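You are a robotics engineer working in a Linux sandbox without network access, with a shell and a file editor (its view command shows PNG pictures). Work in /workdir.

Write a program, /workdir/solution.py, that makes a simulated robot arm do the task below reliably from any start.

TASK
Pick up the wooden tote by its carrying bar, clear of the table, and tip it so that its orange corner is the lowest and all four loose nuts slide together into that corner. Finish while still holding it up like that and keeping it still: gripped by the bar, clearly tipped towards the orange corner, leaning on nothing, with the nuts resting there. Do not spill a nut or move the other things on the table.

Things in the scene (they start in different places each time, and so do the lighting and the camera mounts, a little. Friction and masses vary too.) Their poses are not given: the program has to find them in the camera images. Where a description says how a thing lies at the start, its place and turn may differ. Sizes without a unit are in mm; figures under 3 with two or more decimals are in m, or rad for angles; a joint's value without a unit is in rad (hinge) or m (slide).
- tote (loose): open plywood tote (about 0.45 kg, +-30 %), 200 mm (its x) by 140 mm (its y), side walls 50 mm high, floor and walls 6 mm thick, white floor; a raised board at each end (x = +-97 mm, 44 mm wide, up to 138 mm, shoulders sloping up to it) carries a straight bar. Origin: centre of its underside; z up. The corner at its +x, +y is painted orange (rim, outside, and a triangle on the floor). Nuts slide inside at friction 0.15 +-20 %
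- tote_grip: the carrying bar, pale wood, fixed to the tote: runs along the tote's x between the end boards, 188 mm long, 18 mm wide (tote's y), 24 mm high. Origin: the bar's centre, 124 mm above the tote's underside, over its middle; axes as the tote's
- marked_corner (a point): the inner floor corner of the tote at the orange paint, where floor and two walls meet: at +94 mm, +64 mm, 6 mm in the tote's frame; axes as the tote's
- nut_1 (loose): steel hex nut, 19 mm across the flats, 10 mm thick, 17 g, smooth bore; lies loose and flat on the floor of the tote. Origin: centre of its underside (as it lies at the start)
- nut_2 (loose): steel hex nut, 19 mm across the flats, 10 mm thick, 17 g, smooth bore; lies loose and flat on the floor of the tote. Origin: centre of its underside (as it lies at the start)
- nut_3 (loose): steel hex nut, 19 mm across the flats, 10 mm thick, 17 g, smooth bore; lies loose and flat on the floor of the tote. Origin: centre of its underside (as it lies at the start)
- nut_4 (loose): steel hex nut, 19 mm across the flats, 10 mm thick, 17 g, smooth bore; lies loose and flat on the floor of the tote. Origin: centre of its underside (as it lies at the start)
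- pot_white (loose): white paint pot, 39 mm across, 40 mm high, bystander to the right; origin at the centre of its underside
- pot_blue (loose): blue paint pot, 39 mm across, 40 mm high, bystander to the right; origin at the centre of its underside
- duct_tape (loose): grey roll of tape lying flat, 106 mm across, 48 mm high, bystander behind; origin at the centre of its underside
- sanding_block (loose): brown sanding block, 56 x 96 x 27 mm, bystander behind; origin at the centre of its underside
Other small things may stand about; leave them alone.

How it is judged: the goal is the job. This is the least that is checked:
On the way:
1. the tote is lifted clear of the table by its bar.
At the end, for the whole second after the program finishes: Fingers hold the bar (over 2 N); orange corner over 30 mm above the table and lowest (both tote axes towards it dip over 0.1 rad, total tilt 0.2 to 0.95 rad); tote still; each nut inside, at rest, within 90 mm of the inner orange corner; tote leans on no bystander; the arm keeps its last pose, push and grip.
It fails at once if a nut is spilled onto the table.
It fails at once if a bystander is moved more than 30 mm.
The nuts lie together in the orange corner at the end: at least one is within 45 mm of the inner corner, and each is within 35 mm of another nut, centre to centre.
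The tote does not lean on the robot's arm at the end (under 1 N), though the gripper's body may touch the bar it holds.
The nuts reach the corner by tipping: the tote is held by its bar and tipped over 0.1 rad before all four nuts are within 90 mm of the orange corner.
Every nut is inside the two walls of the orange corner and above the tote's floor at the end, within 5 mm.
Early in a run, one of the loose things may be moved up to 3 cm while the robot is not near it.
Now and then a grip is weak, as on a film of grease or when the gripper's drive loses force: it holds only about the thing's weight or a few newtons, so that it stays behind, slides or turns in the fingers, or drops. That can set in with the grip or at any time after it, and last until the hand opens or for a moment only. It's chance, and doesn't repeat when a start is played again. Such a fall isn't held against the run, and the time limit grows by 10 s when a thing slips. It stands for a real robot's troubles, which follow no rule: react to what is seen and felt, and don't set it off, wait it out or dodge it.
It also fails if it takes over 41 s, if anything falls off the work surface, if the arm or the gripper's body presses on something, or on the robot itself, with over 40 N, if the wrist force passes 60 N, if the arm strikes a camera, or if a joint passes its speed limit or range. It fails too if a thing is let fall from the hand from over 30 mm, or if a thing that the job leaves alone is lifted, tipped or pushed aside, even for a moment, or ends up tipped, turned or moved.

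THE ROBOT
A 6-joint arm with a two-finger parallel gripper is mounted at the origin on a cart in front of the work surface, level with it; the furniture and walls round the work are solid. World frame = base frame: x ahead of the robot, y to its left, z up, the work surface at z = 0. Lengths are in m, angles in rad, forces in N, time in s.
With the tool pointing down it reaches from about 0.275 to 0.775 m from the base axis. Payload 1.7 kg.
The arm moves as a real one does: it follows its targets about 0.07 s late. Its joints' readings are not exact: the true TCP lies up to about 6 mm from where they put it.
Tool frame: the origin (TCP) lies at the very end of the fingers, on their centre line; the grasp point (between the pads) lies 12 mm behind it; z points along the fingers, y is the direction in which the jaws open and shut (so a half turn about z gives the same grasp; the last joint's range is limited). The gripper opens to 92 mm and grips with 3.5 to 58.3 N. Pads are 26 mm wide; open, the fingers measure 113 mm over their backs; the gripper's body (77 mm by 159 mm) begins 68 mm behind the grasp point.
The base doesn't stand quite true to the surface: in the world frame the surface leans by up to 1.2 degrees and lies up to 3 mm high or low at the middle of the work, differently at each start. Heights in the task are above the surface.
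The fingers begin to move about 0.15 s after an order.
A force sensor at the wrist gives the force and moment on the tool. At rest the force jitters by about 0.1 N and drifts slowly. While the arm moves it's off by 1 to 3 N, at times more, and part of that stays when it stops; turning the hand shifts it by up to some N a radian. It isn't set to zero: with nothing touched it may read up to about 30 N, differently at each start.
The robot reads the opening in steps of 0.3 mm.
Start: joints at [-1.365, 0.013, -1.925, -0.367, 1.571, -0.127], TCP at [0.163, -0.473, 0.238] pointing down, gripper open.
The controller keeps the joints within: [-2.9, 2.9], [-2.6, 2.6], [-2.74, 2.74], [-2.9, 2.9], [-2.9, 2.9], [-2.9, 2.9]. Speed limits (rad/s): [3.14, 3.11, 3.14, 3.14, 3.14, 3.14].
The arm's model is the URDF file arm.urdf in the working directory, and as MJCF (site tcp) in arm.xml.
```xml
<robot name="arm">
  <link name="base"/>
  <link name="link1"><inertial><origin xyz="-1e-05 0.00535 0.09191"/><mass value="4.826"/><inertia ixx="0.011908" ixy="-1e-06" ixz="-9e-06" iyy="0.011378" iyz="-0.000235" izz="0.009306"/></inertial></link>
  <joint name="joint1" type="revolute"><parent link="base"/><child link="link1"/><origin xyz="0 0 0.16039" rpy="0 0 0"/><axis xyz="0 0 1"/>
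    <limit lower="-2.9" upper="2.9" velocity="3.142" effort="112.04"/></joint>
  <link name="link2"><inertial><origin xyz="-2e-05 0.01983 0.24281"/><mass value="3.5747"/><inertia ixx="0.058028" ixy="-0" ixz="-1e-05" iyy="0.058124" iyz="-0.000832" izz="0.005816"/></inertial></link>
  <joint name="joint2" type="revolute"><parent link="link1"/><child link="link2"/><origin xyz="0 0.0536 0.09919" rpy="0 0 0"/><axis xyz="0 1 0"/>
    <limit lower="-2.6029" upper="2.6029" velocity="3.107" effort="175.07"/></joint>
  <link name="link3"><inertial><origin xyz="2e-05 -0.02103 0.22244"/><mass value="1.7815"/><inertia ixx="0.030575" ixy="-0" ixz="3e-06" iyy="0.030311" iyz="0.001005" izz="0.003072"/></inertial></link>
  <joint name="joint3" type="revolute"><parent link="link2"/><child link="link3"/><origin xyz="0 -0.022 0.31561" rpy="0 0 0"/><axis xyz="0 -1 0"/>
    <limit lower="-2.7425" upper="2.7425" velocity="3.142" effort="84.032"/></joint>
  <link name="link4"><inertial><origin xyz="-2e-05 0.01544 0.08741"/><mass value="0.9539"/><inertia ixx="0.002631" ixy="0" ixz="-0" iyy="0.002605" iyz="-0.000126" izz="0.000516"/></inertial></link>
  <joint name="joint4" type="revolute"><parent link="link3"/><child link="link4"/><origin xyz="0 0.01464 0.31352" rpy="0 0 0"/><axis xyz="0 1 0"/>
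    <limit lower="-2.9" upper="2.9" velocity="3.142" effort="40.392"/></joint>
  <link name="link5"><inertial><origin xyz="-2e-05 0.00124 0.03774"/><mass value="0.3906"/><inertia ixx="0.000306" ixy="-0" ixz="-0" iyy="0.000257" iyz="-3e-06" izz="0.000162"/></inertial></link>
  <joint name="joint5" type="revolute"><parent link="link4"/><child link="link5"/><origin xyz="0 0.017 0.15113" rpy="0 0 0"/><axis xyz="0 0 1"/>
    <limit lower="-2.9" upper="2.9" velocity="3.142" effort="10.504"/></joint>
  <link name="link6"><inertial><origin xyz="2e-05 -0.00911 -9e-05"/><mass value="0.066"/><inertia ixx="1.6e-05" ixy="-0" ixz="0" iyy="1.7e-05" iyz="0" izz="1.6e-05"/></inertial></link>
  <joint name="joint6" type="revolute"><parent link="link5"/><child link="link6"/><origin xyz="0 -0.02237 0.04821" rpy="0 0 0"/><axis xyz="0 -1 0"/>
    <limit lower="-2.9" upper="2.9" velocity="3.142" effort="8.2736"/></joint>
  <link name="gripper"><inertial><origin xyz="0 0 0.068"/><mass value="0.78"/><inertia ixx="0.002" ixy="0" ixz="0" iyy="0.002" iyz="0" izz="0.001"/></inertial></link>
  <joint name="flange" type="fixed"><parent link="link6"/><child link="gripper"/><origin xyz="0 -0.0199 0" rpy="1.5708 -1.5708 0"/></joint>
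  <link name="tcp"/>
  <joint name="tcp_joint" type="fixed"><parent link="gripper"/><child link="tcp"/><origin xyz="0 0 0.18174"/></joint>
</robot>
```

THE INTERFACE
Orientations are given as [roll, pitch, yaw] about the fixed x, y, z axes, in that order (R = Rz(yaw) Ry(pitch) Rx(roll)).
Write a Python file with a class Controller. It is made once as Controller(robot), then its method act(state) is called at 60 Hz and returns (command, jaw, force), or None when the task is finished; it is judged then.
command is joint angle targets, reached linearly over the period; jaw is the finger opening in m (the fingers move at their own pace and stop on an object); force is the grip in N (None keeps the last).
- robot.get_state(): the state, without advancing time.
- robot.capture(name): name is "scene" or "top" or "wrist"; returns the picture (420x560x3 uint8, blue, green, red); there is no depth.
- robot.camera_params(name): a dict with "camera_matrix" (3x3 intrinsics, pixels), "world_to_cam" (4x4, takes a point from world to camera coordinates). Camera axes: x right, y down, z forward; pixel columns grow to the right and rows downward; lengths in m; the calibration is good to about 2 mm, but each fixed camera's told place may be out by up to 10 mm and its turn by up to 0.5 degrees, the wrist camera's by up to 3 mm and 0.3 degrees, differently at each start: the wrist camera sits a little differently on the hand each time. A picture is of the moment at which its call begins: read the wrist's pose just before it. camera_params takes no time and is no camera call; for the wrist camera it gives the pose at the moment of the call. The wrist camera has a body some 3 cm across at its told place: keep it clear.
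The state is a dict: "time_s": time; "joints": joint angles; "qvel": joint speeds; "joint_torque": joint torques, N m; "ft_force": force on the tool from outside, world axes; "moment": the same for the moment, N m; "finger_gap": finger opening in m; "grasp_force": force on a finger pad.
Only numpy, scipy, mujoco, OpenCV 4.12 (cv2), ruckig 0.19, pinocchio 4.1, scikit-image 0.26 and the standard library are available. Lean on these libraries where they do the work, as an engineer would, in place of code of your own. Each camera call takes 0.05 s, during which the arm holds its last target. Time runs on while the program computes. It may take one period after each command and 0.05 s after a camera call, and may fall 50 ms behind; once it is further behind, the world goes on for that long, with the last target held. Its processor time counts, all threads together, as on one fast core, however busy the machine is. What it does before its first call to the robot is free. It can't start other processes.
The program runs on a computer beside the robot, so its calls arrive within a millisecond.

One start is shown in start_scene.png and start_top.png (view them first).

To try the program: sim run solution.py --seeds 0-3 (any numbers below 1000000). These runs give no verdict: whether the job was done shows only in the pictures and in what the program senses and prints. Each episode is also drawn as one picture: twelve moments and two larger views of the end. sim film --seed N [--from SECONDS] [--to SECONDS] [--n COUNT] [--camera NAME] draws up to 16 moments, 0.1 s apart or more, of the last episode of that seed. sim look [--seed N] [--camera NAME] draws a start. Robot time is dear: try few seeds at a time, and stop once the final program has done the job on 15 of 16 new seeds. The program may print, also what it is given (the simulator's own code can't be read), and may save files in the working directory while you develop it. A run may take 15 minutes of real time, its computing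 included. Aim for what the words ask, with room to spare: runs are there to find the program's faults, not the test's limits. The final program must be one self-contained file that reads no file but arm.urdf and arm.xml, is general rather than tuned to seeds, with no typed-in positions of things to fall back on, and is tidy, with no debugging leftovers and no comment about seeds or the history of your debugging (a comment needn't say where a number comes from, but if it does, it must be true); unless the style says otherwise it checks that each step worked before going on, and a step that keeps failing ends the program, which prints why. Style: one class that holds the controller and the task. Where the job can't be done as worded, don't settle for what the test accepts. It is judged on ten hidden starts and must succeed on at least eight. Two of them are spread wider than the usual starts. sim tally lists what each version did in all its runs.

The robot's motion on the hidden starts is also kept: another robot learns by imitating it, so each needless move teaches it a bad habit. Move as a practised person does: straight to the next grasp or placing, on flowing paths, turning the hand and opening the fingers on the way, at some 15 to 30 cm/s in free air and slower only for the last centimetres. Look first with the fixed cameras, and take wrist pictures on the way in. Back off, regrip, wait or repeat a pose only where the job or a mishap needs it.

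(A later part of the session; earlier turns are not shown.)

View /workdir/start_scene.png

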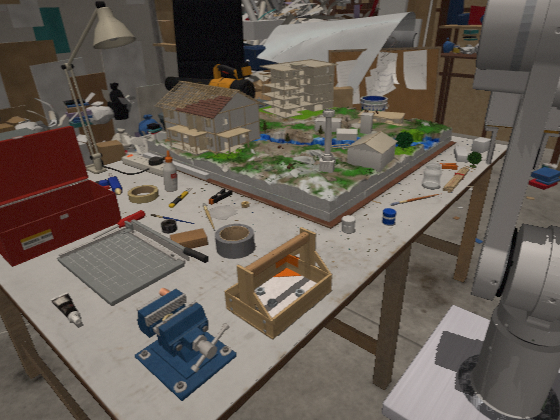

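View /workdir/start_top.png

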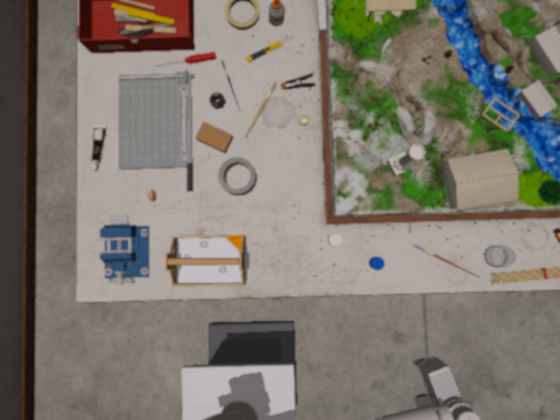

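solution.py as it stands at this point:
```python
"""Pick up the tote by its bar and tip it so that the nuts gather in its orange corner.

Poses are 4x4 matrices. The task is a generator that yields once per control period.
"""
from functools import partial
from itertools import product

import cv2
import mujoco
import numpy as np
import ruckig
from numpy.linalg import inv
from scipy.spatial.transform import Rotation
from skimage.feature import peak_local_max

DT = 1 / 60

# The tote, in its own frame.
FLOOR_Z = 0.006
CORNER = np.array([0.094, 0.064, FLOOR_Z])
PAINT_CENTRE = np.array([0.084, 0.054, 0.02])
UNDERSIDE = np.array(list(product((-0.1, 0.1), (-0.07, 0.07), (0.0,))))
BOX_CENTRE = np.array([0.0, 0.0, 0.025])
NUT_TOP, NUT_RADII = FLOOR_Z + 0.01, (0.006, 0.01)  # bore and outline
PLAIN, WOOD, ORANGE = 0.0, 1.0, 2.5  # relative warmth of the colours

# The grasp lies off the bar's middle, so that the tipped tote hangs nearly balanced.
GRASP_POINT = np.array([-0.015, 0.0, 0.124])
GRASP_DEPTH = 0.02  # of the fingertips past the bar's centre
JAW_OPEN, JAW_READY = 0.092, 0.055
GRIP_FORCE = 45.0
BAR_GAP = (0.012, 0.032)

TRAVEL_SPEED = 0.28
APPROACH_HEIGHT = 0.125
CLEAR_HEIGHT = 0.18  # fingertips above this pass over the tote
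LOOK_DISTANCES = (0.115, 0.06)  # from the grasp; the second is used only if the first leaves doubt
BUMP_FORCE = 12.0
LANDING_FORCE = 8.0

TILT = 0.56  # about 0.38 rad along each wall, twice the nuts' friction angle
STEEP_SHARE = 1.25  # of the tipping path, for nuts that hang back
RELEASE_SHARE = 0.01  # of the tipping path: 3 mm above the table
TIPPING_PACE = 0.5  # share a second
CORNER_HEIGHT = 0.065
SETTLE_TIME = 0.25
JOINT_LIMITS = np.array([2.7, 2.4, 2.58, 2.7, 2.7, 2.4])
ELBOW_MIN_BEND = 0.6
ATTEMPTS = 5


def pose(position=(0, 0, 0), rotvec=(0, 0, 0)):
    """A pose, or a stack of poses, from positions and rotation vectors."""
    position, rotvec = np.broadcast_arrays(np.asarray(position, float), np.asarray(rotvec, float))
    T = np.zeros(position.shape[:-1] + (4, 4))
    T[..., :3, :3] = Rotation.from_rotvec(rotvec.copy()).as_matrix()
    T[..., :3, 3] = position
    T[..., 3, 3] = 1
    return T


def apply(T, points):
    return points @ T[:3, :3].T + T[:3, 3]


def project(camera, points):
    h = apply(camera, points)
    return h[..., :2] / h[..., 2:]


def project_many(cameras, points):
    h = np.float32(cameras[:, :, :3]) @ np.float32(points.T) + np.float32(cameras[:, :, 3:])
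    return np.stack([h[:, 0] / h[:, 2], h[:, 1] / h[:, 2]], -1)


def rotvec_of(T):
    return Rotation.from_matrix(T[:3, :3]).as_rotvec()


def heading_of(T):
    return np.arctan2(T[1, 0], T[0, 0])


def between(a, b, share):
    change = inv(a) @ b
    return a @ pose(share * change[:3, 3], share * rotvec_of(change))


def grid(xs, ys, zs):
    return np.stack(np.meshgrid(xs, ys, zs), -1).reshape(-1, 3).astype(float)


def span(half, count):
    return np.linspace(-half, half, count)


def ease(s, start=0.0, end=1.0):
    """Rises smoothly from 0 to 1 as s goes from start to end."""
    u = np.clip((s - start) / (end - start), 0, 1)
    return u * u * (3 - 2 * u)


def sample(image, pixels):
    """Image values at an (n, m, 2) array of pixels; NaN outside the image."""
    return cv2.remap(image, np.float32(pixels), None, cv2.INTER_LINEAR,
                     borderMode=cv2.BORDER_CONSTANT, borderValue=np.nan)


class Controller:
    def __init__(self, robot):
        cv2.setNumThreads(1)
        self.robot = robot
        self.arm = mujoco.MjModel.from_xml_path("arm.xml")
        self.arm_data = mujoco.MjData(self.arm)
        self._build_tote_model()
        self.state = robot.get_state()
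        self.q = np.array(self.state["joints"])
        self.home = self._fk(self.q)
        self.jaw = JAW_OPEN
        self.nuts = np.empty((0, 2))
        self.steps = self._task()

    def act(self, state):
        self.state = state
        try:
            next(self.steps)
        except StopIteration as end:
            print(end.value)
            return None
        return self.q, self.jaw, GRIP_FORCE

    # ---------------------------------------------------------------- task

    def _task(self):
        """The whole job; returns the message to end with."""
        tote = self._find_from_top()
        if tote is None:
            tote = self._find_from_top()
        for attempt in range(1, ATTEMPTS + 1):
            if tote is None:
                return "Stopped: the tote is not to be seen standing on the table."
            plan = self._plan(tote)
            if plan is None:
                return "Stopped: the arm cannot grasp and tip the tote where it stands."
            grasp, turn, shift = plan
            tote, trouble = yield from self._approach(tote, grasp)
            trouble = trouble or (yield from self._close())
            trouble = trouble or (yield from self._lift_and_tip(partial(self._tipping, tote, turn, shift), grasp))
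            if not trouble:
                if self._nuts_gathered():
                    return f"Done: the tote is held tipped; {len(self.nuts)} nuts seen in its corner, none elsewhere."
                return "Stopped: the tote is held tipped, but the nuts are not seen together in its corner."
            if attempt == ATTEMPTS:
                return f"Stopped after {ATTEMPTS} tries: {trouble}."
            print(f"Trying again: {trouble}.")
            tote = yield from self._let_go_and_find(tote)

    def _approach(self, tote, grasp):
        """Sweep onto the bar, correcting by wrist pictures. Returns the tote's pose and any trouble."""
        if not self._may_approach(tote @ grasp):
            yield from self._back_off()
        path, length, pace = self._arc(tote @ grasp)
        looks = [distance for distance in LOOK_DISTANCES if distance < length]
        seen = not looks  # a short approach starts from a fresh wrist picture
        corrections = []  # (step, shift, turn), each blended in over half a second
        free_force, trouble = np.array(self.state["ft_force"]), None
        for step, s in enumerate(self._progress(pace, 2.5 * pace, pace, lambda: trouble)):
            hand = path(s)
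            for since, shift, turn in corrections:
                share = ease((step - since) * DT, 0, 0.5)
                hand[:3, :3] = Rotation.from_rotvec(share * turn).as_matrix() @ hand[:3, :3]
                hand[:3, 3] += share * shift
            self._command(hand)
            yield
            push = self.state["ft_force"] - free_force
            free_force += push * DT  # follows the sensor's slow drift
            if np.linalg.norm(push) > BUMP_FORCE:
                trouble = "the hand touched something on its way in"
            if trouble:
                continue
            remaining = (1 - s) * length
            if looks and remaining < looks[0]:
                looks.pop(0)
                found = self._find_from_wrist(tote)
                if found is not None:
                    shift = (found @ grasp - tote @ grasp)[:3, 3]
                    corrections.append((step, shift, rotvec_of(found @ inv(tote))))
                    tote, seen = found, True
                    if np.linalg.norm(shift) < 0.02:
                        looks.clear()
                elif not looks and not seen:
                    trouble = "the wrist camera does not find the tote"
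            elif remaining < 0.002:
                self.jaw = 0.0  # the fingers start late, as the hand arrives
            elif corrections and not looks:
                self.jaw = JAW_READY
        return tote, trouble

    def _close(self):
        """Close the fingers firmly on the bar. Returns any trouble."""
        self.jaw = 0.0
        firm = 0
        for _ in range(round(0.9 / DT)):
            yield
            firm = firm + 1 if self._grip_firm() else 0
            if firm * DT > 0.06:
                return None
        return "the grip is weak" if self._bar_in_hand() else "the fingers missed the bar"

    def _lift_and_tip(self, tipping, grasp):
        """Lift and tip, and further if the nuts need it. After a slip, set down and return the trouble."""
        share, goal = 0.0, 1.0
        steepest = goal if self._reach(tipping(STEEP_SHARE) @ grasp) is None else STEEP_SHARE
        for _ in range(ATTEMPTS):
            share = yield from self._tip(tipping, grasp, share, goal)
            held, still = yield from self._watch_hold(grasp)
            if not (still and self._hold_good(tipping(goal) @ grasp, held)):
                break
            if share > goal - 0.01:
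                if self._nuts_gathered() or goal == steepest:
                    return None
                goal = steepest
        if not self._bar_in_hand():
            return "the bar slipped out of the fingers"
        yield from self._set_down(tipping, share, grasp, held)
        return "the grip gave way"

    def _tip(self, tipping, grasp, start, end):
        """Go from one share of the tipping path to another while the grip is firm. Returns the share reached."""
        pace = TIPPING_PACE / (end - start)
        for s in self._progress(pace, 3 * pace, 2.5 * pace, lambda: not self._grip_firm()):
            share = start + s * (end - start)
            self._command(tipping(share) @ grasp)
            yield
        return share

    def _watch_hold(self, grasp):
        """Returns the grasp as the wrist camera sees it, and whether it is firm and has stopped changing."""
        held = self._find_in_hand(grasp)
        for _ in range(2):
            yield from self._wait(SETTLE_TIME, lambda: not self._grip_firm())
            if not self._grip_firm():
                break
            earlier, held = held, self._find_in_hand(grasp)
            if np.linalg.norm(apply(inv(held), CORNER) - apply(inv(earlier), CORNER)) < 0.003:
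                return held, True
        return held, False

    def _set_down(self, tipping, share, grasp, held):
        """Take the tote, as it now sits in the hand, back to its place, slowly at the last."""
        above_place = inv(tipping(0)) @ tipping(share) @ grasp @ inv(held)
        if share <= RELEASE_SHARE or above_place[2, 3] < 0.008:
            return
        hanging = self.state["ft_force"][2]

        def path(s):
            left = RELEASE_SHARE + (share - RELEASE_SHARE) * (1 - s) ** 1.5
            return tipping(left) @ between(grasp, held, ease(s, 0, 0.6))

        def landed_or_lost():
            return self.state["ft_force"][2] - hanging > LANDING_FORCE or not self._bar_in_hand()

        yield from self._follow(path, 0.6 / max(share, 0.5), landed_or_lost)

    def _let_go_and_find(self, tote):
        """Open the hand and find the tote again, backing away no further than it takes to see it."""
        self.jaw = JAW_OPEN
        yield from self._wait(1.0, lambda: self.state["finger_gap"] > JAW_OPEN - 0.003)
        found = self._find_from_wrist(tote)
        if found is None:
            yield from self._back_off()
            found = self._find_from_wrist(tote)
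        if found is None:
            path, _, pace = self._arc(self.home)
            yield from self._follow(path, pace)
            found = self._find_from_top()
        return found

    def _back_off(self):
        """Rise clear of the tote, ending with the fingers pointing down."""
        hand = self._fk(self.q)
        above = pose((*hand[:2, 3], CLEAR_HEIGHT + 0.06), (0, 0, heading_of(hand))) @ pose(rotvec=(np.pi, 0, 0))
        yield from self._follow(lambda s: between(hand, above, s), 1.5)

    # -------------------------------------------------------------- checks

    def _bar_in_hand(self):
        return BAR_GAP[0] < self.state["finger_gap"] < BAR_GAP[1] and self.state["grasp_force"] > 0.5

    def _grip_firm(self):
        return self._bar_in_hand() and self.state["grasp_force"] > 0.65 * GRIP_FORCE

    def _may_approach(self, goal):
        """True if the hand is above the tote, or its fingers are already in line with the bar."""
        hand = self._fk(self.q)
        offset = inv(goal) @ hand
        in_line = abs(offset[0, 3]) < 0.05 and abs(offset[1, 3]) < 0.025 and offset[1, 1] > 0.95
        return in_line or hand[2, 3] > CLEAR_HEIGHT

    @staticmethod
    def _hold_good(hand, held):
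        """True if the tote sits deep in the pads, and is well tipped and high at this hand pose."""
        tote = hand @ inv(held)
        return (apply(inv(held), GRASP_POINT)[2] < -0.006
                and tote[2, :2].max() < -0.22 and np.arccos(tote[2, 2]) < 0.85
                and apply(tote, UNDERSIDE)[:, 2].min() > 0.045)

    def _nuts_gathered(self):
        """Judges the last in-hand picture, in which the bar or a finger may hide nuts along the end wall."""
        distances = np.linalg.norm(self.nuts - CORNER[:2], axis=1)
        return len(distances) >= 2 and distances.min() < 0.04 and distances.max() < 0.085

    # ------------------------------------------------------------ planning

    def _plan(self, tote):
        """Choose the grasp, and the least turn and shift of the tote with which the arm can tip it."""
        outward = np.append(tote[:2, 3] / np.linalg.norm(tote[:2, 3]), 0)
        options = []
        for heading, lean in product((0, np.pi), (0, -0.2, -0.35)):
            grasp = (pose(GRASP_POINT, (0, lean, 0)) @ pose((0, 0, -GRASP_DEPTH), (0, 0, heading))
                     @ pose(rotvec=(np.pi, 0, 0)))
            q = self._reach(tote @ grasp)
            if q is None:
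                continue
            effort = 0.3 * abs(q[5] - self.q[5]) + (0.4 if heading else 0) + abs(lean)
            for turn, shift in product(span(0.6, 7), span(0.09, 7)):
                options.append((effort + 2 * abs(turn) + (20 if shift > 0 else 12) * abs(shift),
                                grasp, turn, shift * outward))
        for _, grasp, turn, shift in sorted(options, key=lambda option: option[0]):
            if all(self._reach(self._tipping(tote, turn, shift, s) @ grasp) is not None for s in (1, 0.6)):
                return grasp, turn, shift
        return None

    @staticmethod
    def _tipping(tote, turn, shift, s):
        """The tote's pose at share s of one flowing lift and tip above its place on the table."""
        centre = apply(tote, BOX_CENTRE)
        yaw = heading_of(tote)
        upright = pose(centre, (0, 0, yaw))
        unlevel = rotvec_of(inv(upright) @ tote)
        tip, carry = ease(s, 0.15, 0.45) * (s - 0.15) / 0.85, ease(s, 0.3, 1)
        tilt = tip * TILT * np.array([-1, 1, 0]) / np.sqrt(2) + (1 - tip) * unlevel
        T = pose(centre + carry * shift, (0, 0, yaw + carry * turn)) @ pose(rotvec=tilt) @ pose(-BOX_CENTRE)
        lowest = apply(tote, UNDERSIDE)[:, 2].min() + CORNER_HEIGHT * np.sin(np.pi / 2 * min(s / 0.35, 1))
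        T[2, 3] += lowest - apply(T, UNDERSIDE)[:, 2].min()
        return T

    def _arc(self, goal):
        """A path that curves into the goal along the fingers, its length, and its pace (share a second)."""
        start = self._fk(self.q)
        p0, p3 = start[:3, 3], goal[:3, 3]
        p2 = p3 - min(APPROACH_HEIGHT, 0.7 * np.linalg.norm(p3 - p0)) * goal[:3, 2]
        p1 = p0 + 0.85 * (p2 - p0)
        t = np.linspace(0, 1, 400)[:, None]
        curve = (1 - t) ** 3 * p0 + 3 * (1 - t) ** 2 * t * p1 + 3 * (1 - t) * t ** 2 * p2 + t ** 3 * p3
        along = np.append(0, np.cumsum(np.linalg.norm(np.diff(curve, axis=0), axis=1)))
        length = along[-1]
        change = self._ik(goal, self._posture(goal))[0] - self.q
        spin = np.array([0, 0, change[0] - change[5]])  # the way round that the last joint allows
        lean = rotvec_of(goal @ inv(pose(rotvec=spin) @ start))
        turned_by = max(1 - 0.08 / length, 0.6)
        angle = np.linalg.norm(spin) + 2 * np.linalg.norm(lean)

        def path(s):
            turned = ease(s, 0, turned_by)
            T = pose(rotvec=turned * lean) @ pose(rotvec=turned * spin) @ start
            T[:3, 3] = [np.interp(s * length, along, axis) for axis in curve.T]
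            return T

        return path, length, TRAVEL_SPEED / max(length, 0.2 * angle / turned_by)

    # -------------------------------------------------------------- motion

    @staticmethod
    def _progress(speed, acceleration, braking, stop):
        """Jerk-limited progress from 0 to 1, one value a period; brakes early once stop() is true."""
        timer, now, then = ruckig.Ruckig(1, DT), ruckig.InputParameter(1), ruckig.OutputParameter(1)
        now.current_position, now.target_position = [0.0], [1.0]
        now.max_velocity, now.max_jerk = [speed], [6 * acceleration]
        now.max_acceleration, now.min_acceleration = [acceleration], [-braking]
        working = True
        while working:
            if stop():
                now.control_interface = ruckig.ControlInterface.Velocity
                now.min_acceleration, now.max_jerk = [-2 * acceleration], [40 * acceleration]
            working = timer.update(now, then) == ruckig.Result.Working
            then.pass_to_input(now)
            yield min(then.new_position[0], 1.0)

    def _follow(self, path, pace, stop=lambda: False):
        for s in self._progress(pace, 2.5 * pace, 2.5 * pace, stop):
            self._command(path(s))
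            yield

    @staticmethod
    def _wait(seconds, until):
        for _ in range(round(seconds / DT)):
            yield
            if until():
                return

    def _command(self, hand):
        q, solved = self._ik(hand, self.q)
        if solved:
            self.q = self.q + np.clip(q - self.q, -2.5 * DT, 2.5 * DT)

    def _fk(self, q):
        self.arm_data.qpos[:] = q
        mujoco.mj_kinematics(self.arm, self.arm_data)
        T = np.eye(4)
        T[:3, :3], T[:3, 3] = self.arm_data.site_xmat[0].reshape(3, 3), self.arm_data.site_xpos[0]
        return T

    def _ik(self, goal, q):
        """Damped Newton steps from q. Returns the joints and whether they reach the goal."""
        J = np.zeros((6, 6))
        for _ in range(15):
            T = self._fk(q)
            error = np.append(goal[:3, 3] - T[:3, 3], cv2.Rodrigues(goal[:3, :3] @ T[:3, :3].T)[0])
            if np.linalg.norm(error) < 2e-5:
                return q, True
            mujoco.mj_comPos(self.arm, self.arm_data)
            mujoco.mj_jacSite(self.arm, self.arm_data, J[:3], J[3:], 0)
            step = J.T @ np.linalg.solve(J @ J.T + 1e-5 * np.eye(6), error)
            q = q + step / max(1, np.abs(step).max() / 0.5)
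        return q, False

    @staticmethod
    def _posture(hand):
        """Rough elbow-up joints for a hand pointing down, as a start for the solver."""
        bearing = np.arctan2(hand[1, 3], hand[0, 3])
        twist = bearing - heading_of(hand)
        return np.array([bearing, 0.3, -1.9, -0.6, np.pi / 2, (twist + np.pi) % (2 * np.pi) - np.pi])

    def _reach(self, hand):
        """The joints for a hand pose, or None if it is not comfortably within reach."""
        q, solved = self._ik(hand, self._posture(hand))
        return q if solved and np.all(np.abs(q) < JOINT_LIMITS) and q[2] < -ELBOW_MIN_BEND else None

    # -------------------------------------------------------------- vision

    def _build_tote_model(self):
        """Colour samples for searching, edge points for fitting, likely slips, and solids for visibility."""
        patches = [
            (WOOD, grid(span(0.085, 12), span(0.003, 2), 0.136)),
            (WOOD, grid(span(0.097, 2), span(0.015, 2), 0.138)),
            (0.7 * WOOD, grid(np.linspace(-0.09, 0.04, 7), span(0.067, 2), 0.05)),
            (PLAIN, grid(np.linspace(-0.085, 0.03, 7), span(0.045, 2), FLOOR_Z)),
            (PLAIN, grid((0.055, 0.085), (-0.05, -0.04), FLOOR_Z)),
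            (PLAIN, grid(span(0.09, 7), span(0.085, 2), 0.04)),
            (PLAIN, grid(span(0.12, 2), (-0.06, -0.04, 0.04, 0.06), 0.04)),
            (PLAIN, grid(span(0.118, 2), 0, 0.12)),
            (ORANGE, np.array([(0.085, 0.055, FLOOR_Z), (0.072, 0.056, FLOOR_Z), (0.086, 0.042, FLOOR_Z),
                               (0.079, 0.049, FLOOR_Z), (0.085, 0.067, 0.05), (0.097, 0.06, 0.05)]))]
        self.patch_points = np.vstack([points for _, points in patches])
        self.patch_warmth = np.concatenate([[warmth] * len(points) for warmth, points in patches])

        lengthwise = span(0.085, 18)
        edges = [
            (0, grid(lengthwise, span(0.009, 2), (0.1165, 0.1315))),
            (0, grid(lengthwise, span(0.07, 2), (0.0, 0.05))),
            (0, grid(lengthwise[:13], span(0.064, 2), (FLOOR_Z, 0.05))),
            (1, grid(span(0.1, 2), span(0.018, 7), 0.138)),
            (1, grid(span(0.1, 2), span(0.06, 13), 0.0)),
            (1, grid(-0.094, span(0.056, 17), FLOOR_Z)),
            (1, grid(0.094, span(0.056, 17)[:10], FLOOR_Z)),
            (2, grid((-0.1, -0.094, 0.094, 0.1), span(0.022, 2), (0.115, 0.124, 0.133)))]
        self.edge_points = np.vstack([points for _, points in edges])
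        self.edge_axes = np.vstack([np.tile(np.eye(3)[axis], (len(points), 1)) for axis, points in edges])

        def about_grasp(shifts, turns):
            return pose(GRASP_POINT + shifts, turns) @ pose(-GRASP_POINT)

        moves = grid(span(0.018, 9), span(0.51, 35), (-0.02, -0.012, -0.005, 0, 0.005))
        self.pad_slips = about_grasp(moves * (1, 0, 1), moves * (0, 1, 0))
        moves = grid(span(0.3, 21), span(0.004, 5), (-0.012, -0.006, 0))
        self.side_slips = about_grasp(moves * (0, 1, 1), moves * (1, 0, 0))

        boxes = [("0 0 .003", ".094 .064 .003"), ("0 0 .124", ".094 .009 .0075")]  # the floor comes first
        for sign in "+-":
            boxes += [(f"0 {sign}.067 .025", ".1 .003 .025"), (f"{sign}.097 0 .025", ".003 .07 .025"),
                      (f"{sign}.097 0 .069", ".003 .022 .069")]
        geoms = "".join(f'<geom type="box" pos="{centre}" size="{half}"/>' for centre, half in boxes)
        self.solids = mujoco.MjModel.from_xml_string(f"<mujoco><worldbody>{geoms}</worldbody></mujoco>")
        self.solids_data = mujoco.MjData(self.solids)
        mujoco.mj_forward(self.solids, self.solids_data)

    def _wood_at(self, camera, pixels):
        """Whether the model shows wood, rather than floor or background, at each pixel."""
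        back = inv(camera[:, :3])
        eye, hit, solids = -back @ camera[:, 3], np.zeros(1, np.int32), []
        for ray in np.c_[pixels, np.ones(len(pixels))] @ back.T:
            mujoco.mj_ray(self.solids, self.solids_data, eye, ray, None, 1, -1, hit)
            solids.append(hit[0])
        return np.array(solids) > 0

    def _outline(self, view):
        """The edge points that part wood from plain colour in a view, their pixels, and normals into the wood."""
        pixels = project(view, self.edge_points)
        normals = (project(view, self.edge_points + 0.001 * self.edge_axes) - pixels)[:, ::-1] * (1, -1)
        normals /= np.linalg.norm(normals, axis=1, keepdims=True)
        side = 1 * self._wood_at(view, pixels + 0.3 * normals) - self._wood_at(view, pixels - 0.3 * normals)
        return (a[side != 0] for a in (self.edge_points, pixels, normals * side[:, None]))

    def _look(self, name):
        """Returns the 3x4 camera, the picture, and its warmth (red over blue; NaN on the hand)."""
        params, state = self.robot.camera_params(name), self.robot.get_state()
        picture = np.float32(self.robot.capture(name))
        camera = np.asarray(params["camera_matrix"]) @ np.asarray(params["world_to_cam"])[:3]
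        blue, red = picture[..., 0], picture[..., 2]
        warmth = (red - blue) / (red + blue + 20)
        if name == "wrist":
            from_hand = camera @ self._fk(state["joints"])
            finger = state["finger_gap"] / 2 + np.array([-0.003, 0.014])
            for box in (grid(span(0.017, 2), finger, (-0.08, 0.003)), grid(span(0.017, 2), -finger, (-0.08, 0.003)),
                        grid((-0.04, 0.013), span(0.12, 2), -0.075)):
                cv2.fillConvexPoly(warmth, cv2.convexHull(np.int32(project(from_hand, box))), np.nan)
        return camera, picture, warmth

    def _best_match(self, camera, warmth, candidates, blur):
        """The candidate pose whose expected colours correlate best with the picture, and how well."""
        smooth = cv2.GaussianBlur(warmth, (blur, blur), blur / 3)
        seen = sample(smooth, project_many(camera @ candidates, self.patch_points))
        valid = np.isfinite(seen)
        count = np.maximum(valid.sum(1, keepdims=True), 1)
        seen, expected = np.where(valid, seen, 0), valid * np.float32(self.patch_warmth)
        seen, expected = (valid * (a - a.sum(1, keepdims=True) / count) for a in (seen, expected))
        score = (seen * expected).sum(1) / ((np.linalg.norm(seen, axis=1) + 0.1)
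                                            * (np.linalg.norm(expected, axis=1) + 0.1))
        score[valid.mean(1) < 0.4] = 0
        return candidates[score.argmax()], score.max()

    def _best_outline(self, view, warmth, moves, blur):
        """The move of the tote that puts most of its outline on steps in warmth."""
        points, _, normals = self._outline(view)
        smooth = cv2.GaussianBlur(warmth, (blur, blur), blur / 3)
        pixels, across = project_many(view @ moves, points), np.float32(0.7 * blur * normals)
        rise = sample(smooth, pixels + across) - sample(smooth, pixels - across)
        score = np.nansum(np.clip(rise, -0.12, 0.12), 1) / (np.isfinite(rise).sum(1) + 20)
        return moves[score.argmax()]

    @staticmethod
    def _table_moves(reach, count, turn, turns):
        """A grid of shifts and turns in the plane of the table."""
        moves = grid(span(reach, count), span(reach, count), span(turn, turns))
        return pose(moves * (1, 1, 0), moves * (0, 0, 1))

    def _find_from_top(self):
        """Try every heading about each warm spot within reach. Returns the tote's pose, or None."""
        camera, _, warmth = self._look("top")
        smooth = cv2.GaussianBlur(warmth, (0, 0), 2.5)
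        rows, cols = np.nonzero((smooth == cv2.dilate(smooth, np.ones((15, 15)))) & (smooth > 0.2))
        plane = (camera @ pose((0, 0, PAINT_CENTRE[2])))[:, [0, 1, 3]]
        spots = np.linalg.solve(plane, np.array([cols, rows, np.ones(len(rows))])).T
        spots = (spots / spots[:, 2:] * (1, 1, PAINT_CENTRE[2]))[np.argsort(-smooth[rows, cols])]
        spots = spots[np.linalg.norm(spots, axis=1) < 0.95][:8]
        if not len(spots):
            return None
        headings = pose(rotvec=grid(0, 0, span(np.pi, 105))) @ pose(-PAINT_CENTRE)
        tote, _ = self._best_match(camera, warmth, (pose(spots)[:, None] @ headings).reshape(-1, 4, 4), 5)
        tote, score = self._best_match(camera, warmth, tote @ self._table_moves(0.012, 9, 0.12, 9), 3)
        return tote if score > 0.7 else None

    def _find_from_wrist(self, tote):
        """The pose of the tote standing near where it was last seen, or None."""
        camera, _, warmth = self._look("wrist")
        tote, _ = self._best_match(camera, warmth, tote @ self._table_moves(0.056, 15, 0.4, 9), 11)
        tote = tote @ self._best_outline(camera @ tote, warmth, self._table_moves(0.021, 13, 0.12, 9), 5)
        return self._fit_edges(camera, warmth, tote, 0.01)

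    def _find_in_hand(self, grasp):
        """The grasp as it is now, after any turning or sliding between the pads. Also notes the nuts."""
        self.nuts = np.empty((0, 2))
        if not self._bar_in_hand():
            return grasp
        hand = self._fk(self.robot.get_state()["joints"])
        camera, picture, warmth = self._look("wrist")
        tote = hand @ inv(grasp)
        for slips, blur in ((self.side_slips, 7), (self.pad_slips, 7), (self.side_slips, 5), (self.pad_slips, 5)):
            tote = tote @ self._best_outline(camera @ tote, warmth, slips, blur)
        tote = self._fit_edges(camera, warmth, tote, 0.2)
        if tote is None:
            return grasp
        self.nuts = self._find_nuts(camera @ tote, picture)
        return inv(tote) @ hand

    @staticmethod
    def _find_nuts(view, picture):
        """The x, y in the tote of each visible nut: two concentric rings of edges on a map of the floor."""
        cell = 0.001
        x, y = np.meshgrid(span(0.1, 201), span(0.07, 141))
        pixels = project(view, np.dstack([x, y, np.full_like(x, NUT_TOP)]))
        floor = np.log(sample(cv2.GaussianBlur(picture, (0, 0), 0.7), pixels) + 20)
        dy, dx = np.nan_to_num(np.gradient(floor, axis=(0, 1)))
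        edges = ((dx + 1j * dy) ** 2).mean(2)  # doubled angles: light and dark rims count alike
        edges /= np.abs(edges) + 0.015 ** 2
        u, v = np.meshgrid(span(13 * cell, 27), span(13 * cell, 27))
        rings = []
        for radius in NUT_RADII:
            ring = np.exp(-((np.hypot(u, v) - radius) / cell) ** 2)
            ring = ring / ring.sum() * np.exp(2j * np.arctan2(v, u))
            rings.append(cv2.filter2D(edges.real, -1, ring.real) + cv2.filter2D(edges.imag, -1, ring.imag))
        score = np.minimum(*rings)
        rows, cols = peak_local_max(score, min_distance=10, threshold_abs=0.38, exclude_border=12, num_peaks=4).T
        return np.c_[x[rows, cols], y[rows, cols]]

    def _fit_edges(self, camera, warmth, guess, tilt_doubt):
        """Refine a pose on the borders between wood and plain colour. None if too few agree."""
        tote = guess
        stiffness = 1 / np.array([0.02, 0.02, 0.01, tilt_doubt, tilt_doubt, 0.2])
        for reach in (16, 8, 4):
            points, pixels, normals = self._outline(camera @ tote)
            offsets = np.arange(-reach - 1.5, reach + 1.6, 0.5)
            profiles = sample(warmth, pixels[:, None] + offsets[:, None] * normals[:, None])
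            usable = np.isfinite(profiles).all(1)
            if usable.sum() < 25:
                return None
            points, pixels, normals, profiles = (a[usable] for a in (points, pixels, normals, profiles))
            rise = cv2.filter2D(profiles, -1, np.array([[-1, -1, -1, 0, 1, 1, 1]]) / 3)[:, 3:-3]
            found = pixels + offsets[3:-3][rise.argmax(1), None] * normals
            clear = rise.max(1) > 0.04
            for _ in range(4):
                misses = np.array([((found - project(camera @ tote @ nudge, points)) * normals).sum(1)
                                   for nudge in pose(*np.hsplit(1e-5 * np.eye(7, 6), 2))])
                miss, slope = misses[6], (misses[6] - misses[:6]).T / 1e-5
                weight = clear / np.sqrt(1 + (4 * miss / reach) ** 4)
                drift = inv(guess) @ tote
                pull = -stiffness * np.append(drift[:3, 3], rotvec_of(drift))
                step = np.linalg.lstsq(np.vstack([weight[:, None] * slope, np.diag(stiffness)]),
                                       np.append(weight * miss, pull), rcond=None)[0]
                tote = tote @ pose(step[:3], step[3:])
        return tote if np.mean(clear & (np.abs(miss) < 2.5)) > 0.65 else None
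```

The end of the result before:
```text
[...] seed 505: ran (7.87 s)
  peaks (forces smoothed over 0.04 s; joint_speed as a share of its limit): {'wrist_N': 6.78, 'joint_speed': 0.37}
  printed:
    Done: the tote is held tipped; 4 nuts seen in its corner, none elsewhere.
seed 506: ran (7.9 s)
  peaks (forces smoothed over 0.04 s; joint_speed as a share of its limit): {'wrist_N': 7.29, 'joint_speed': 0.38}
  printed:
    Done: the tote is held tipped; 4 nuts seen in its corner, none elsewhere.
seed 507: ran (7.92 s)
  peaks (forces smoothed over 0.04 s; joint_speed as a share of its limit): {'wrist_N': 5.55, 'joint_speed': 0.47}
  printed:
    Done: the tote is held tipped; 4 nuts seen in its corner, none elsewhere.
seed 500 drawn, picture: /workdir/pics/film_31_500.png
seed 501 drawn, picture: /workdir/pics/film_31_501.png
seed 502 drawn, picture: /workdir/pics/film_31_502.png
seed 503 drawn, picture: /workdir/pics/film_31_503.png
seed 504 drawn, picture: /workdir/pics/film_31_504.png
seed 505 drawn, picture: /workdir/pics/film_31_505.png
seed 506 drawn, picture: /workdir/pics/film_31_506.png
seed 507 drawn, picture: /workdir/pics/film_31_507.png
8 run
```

```bash
cd /workdir; sed -e 's/product((0, np.pi), (0, -0.2, -0.35))/product((0, np.pi), (-0.35,))/' -e 's/product(span(0.6, 7), span(0.09, 7))/[(-0.2,-0.06)]/' solution.py | cat - devtail.py > dev.py; cat >> dev.py <<'E'
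_B2=Controller
class Controller(_B2):
    n=0
    def _find_from_wrist(s,t):
        s.n+=1; r=super()._find_from_wrist(t); return r if s.n>4 else None
E
sim run dev.py --seeds 28; sim run solution.py --seeds 508-515 | tee d/f2.txt
python3 - <<'E'
import re,cv2,numpy as np
P=re.findall(r'picture: (\S+)',open('d/f1.txt').read()+open('d/f2.txt').read())
I=[]
for p in P:
    i=cv2.resize(cv2.imread(p)[675:,:600],(440,330),interpolation=cv2.INTER_AREA);cv2.putText(i,p[-7:-4],(5,320),0,.7,(255,255,255),2);I.append(i)
cv2.imwrite('d/m.png',np.vstack([np.hstack(I[k:k+4]) for k in range(0,16,4)]))
E
```

View /workdir/d/m.png

```text
seed 28: ran (15.65 s)
  peaks (forces smoothed over 0.04 s; joint_speed as a share of its limit): {'wrist_N': 6.38, 'joint_speed': 0.37}
  printed:
    tag 1130707
    top [ 0.6159 -0.0074] yaw -1.90 plan (array([0.94, 0.  , 0.34]), (-0.2, array([-0.05999565,  0.00072216, -0.        ])))
    t 2.57 tote [ 0.6246 -0.0295  0.0063] yaw -1.90 dip [-0.001 -0.009] low 0.006 tcp [ 0.014  -0.0465  0.1989]
    t 2.87 tote [ 0.6246 -0.0286  0.0074] yaw -1.90 dip [-0.002 -0.01 ] low 0.007 tcp [-0.0277 -0.0229  0.1692]
    Trying again: the wrist camera does not find the tote.
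    t 3.12 tote [ 0.6247 -0.0285  0.007 ] yaw -1.90 dip [-0.002 -0.013] low 0.006 tcp [-0.0343 -0.0159  0.1432]
    t 4.40 tote [ 0.6254 -0.0293  0.0067] yaw -1.90 dip [ 0.004 -0.016] low 0.005 tcp [-0.036  -0.015   0.2333]
    top [ 0.6159 -0.0074] yaw -1.90 plan (array([0.94, 0.  , 0.34]), (-0.2, array([-0.05999565,  0.00072216, -0.        ])))
    t 10.18 tote [ 0.6245 -0.0295  0.0063] yaw -1.90 dip [-0.001 -0.009] low 0.006 tcp [ 0.0146 -0.0466  0.1973]
    t 10.48 tote [ 0.6247 -0.0288  0.0077] yaw -1.90 dip [-0.002 -0.012] low 0.007 tcp [-0.0221 -0.0186  0.1692]
    t 14.00 tote [ 0.5613 -0.0141  0.1298] yaw -2.17 dip [0.381 0.381] low 0.067 tcp [-0.0087 -0.0016  0.1106]
       nuts [15. 34. 74. 53.] cpu 0.033
    t 14.30 tote [ 0.5612 -0.0141  0.1297] yaw -2.17 dip [0.38  0.382] low 0.067 tcp [-0.0086 -0.0016  0.1106]
       nuts [15. 34. 75. 54.] cpu 0.031
    Done: the tote is held tipped; 4 nuts seen in its corner, none elsewhere.
seed 28 drawn, picture: /workdir/pics/film_32_28.png
1 run
seed 508: ran (7.35 s)
  peaks (forces smoothed over 0.04 s; joint_speed as a share of its limit): {'wrist_N': 6.8, 'joint_speed': 0.29}
  printed:
    Done: the tote is held tipped; 4 nuts seen in its corner, none elsewhere.
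seed 509: ran (7.7 s)
  peaks (forces smoothed over 0.04 s; joint_speed as a share of its limit): {'wrist_N': 7.24, 'joint_speed': 0.49}
  printed:
    Done: the tote is held tipped; 4 nuts seen in its corner, none elsewhere.
seed 510: ran (7.43 s)
  peaks (forces smoothed over 0.04 s; joint_speed as a share of its limit): {'wrist_N': 6.0, 'joint_speed': 0.25}
  printed:
    Done: the tote is held tipped; 4 nuts seen in its corner, none elsewhere.
seed 511: ran (7.73 s)
  peaks (forces smoothed over 0.04 s; joint_speed as a share of its limit): {'wrist_N': 5.44, 'joint_speed': 0.23}
  printed:
    Done: the tote is held tipped; 2 nuts seen in its corner, none elsewhere.
seed 512: ran (7.98 s)
  peaks (forces smoothed over 0.04 s; joint_speed as a share of its limit): {'wrist_N': 6.17, 'joint_speed': 0.51}
  printed:
    Done: the tote is held tipped; 4 nuts seen in its corner, none elsewhere.
seed 513: ran (7.75 s)
  peaks (forces smoothed over 0.04 s; joint_speed as a share of its limit): {'wrist_N': 6.98, 'joint_speed': 0.19}
  printed:
    Done: the tote is held tipped; 4 nuts seen in its corner, none elsewhere.
seed 514: ran (7.67 s)
  peaks (forces smoothed over 0.04 s; joint_speed as a share of its limit): {'wrist_N': 6.57, 'joint_speed': 0.25}
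  printed:
    Done: the tote is held tipped; 4 nuts seen in its corner, none elsewhere.
seed 515: ran (7.68 s)
  peaks (forces smoothed over 0.04 s; joint_speed as a share of its limit): {'wrist_N': 5.69, 'joint_speed': 0.19}
  printed:
    Done: the tote is held tipped; 3 nuts seen in its corner, none elsewhere.
seed 508 drawn, picture: /workdir/pics/film_40_508.png
seed 509 drawn, picture: /workdir/pics/film_40_509.png
seed 510 drawn, picture: /workdir/pics/film_40_510.png
seed 511 drawn, picture: /workdir/pics/film_40_511.png
seed 512 drawn, picture: /workdir/pics/film_40_512.png
seed 513 drawn, picture: /workdir/pics/film_40_513.png
seed 514 drawn, picture: /workdir/pics/film_40_514.png
seed 515 drawn, picture: /workdir/pics/film_40_515.png
8 run
```

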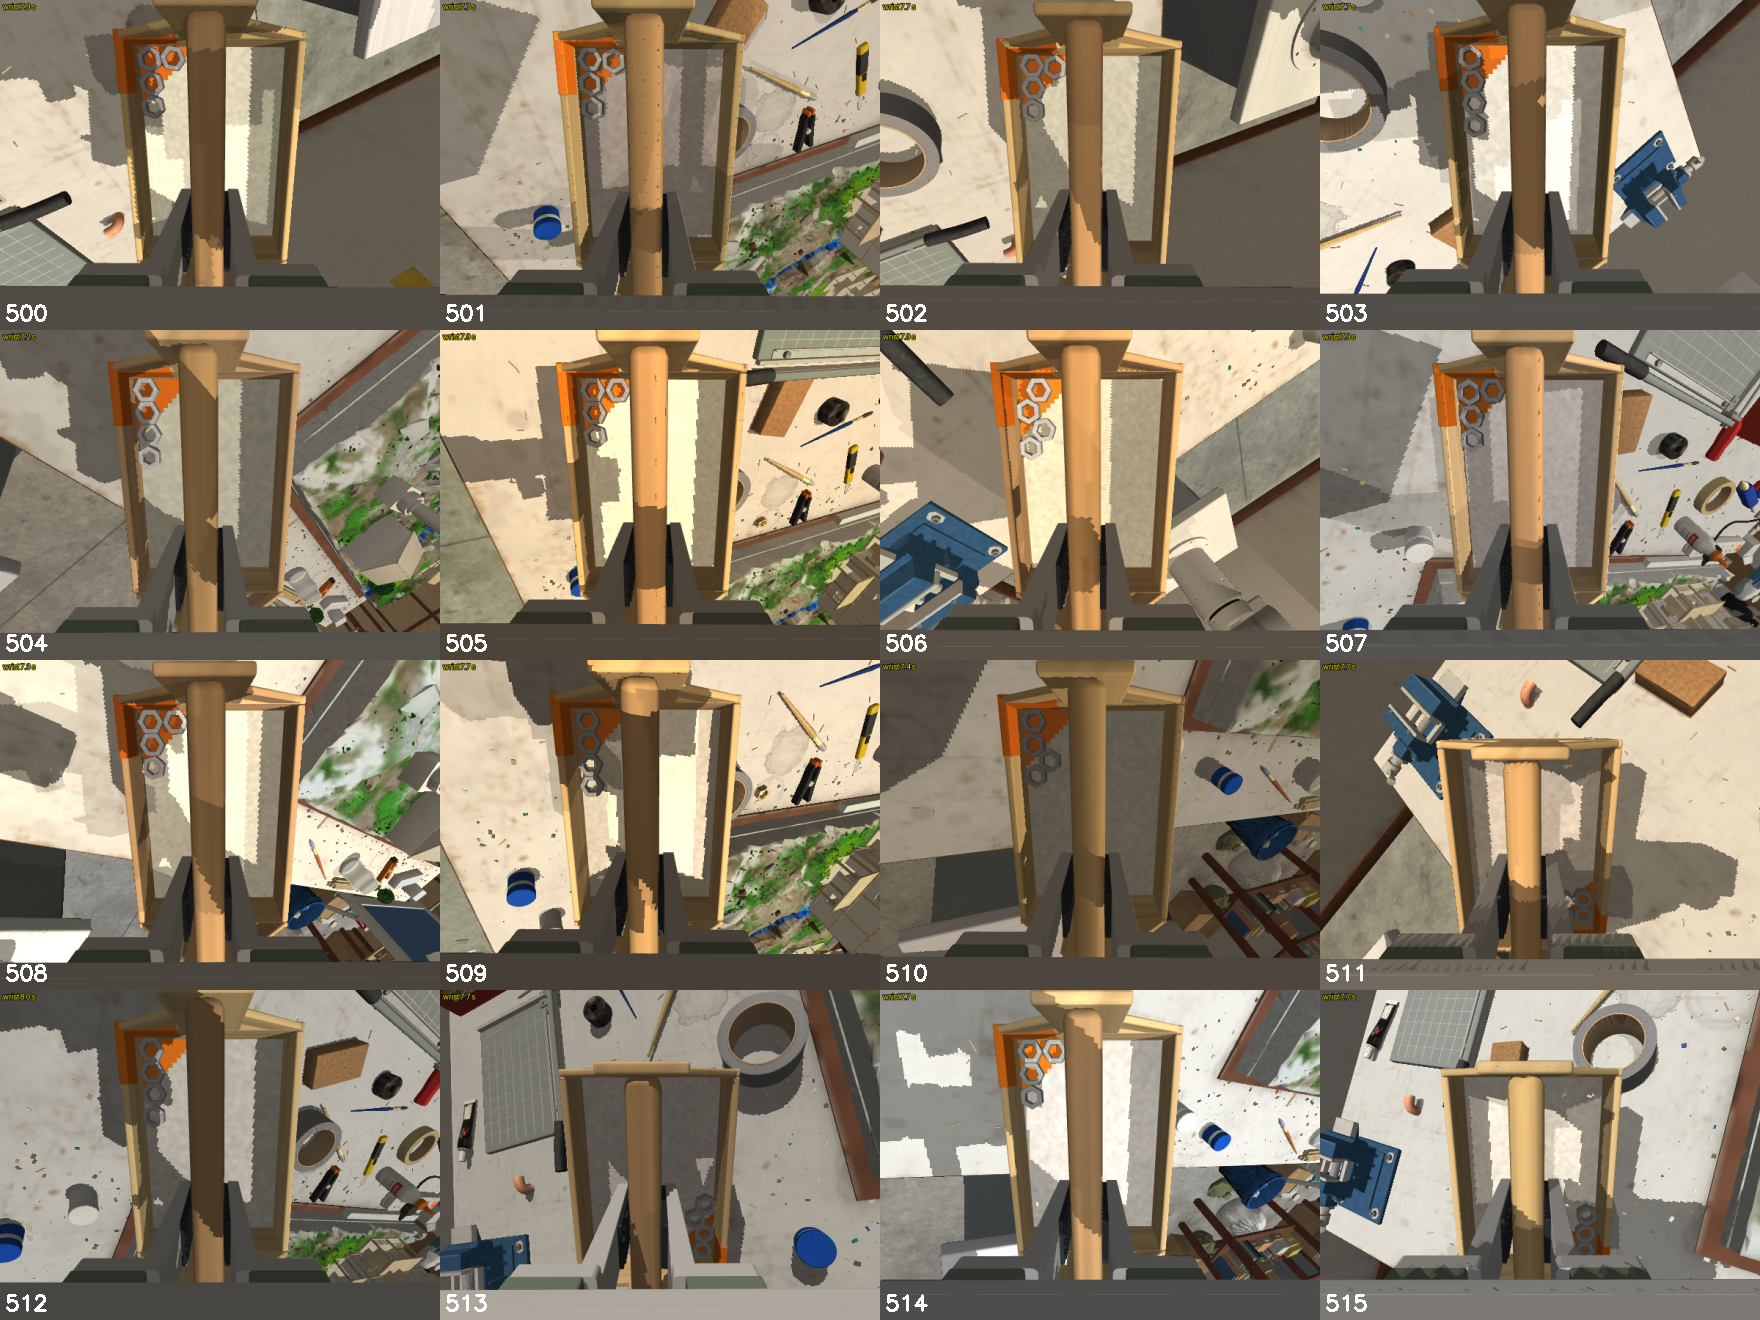

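```bash
cd /workdir; for s in 511 515; do for c in scene top; do p=$(sim film --seed $s --from 7.4 --to 7.5 --n 1 --camera $c | awk '/picture/{print $NF}'); cp $p d/e_${s}_$c.png; done; done
python3 -c "
import cv2,numpy as np
r=[np.hstack([cv2.resize(cv2.imread(f'd/e_{s}_{c}.png'),(900,675),interpolation=cv2.INTER_CUBIC) for c in ('scene','top')]) for s in (511,515)]
cv2.imwrite('d/z.png',np.vstack(r))"; sim tally | tail -40; grep -n -i 'dbg\|seed\|\.sc\b\|pickle' solution.py
```

View /workdir/d/z.png

```text
versions 1-1: 1 runs
version 2, dev.py: 3 runs, on seeds 0-2; peak wrist force 6 N, highest fall 2 mm, largest shift of a thing to be left alone 0 mm
version 3, dev.py: 8 runs, on seeds 3-10; peak wrist force 7 N, highest fall 2 mm, largest shift of a thing to be left alone 0 mm
version 4, dev.py: 4 runs, on seeds 21,30,33-34; peak wrist force 7 N, highest fall 2 mm, largest shift of a thing to be left alone 0 mm
version 5, dev.py: 1 runs, on seeds 15; peak wrist force 6 N, highest fall 2 mm, largest shift of a thing to be left alone 0 mm
version 6, dev.py: 1 runs, on seeds 12; peak wrist force 7 N, highest fall 1 mm, largest shift of a thing to be left alone 0 mm
version 7, dev.py: 1 runs, on seeds 11; peak wrist force 60 N, highest fall 42 mm, largest shift of a thing to be left alone 0 mm
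version 8, dev.py: 1 runs, on seeds 11; peak wrist force 7 N, highest fall 41 mm, largest shift of a thing to be left alone 0 mm
version 9, dev.py: 1 runs, on seeds 19; peak wrist force 7 N, highest fall 48 mm, largest shift of a thing to be left alone 0 mm
version 10, dev.py: 1 runs, on seeds 13; peak wrist force 6 N, highest fall 1 mm, largest shift of a thing to be left alone 0 mm
version 11, dev.py: 1 runs, on seeds 14; peak wrist force 6 N, highest fall 57 mm, largest shift of a thing to be left alone 0 mm
version 12, solution.py as it stands: 16 runs, on seeds 500-515; peak wrist force 7 N, highest fall 2 mm, largest shift of a thing to be left alone 0 mm
version 13, dev.py: 1 runs, on seeds 28; peak wrist force 6 N, highest fall 2 mm, largest shift of a thing to be left alone 0 mm
```

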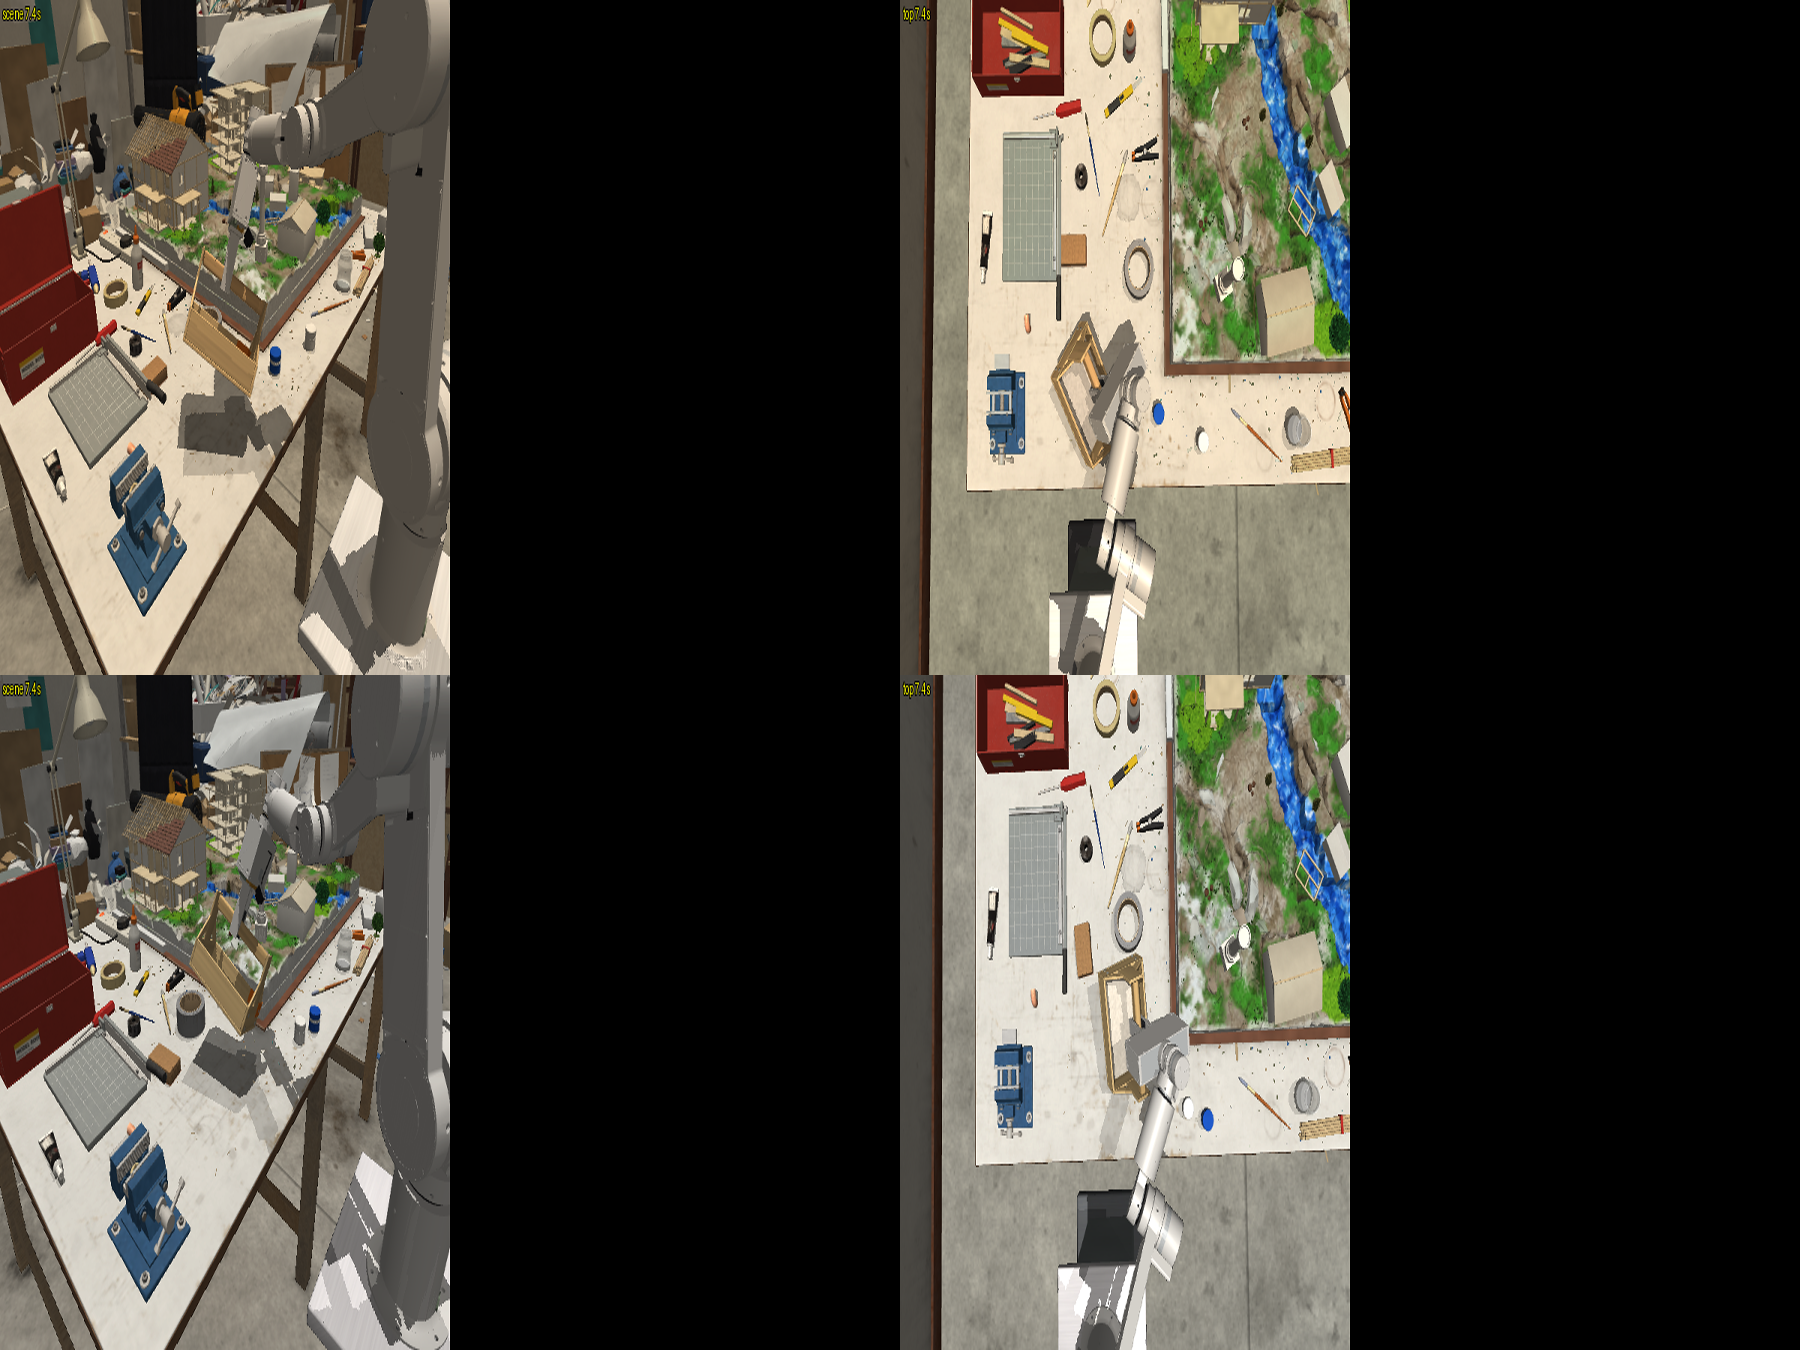

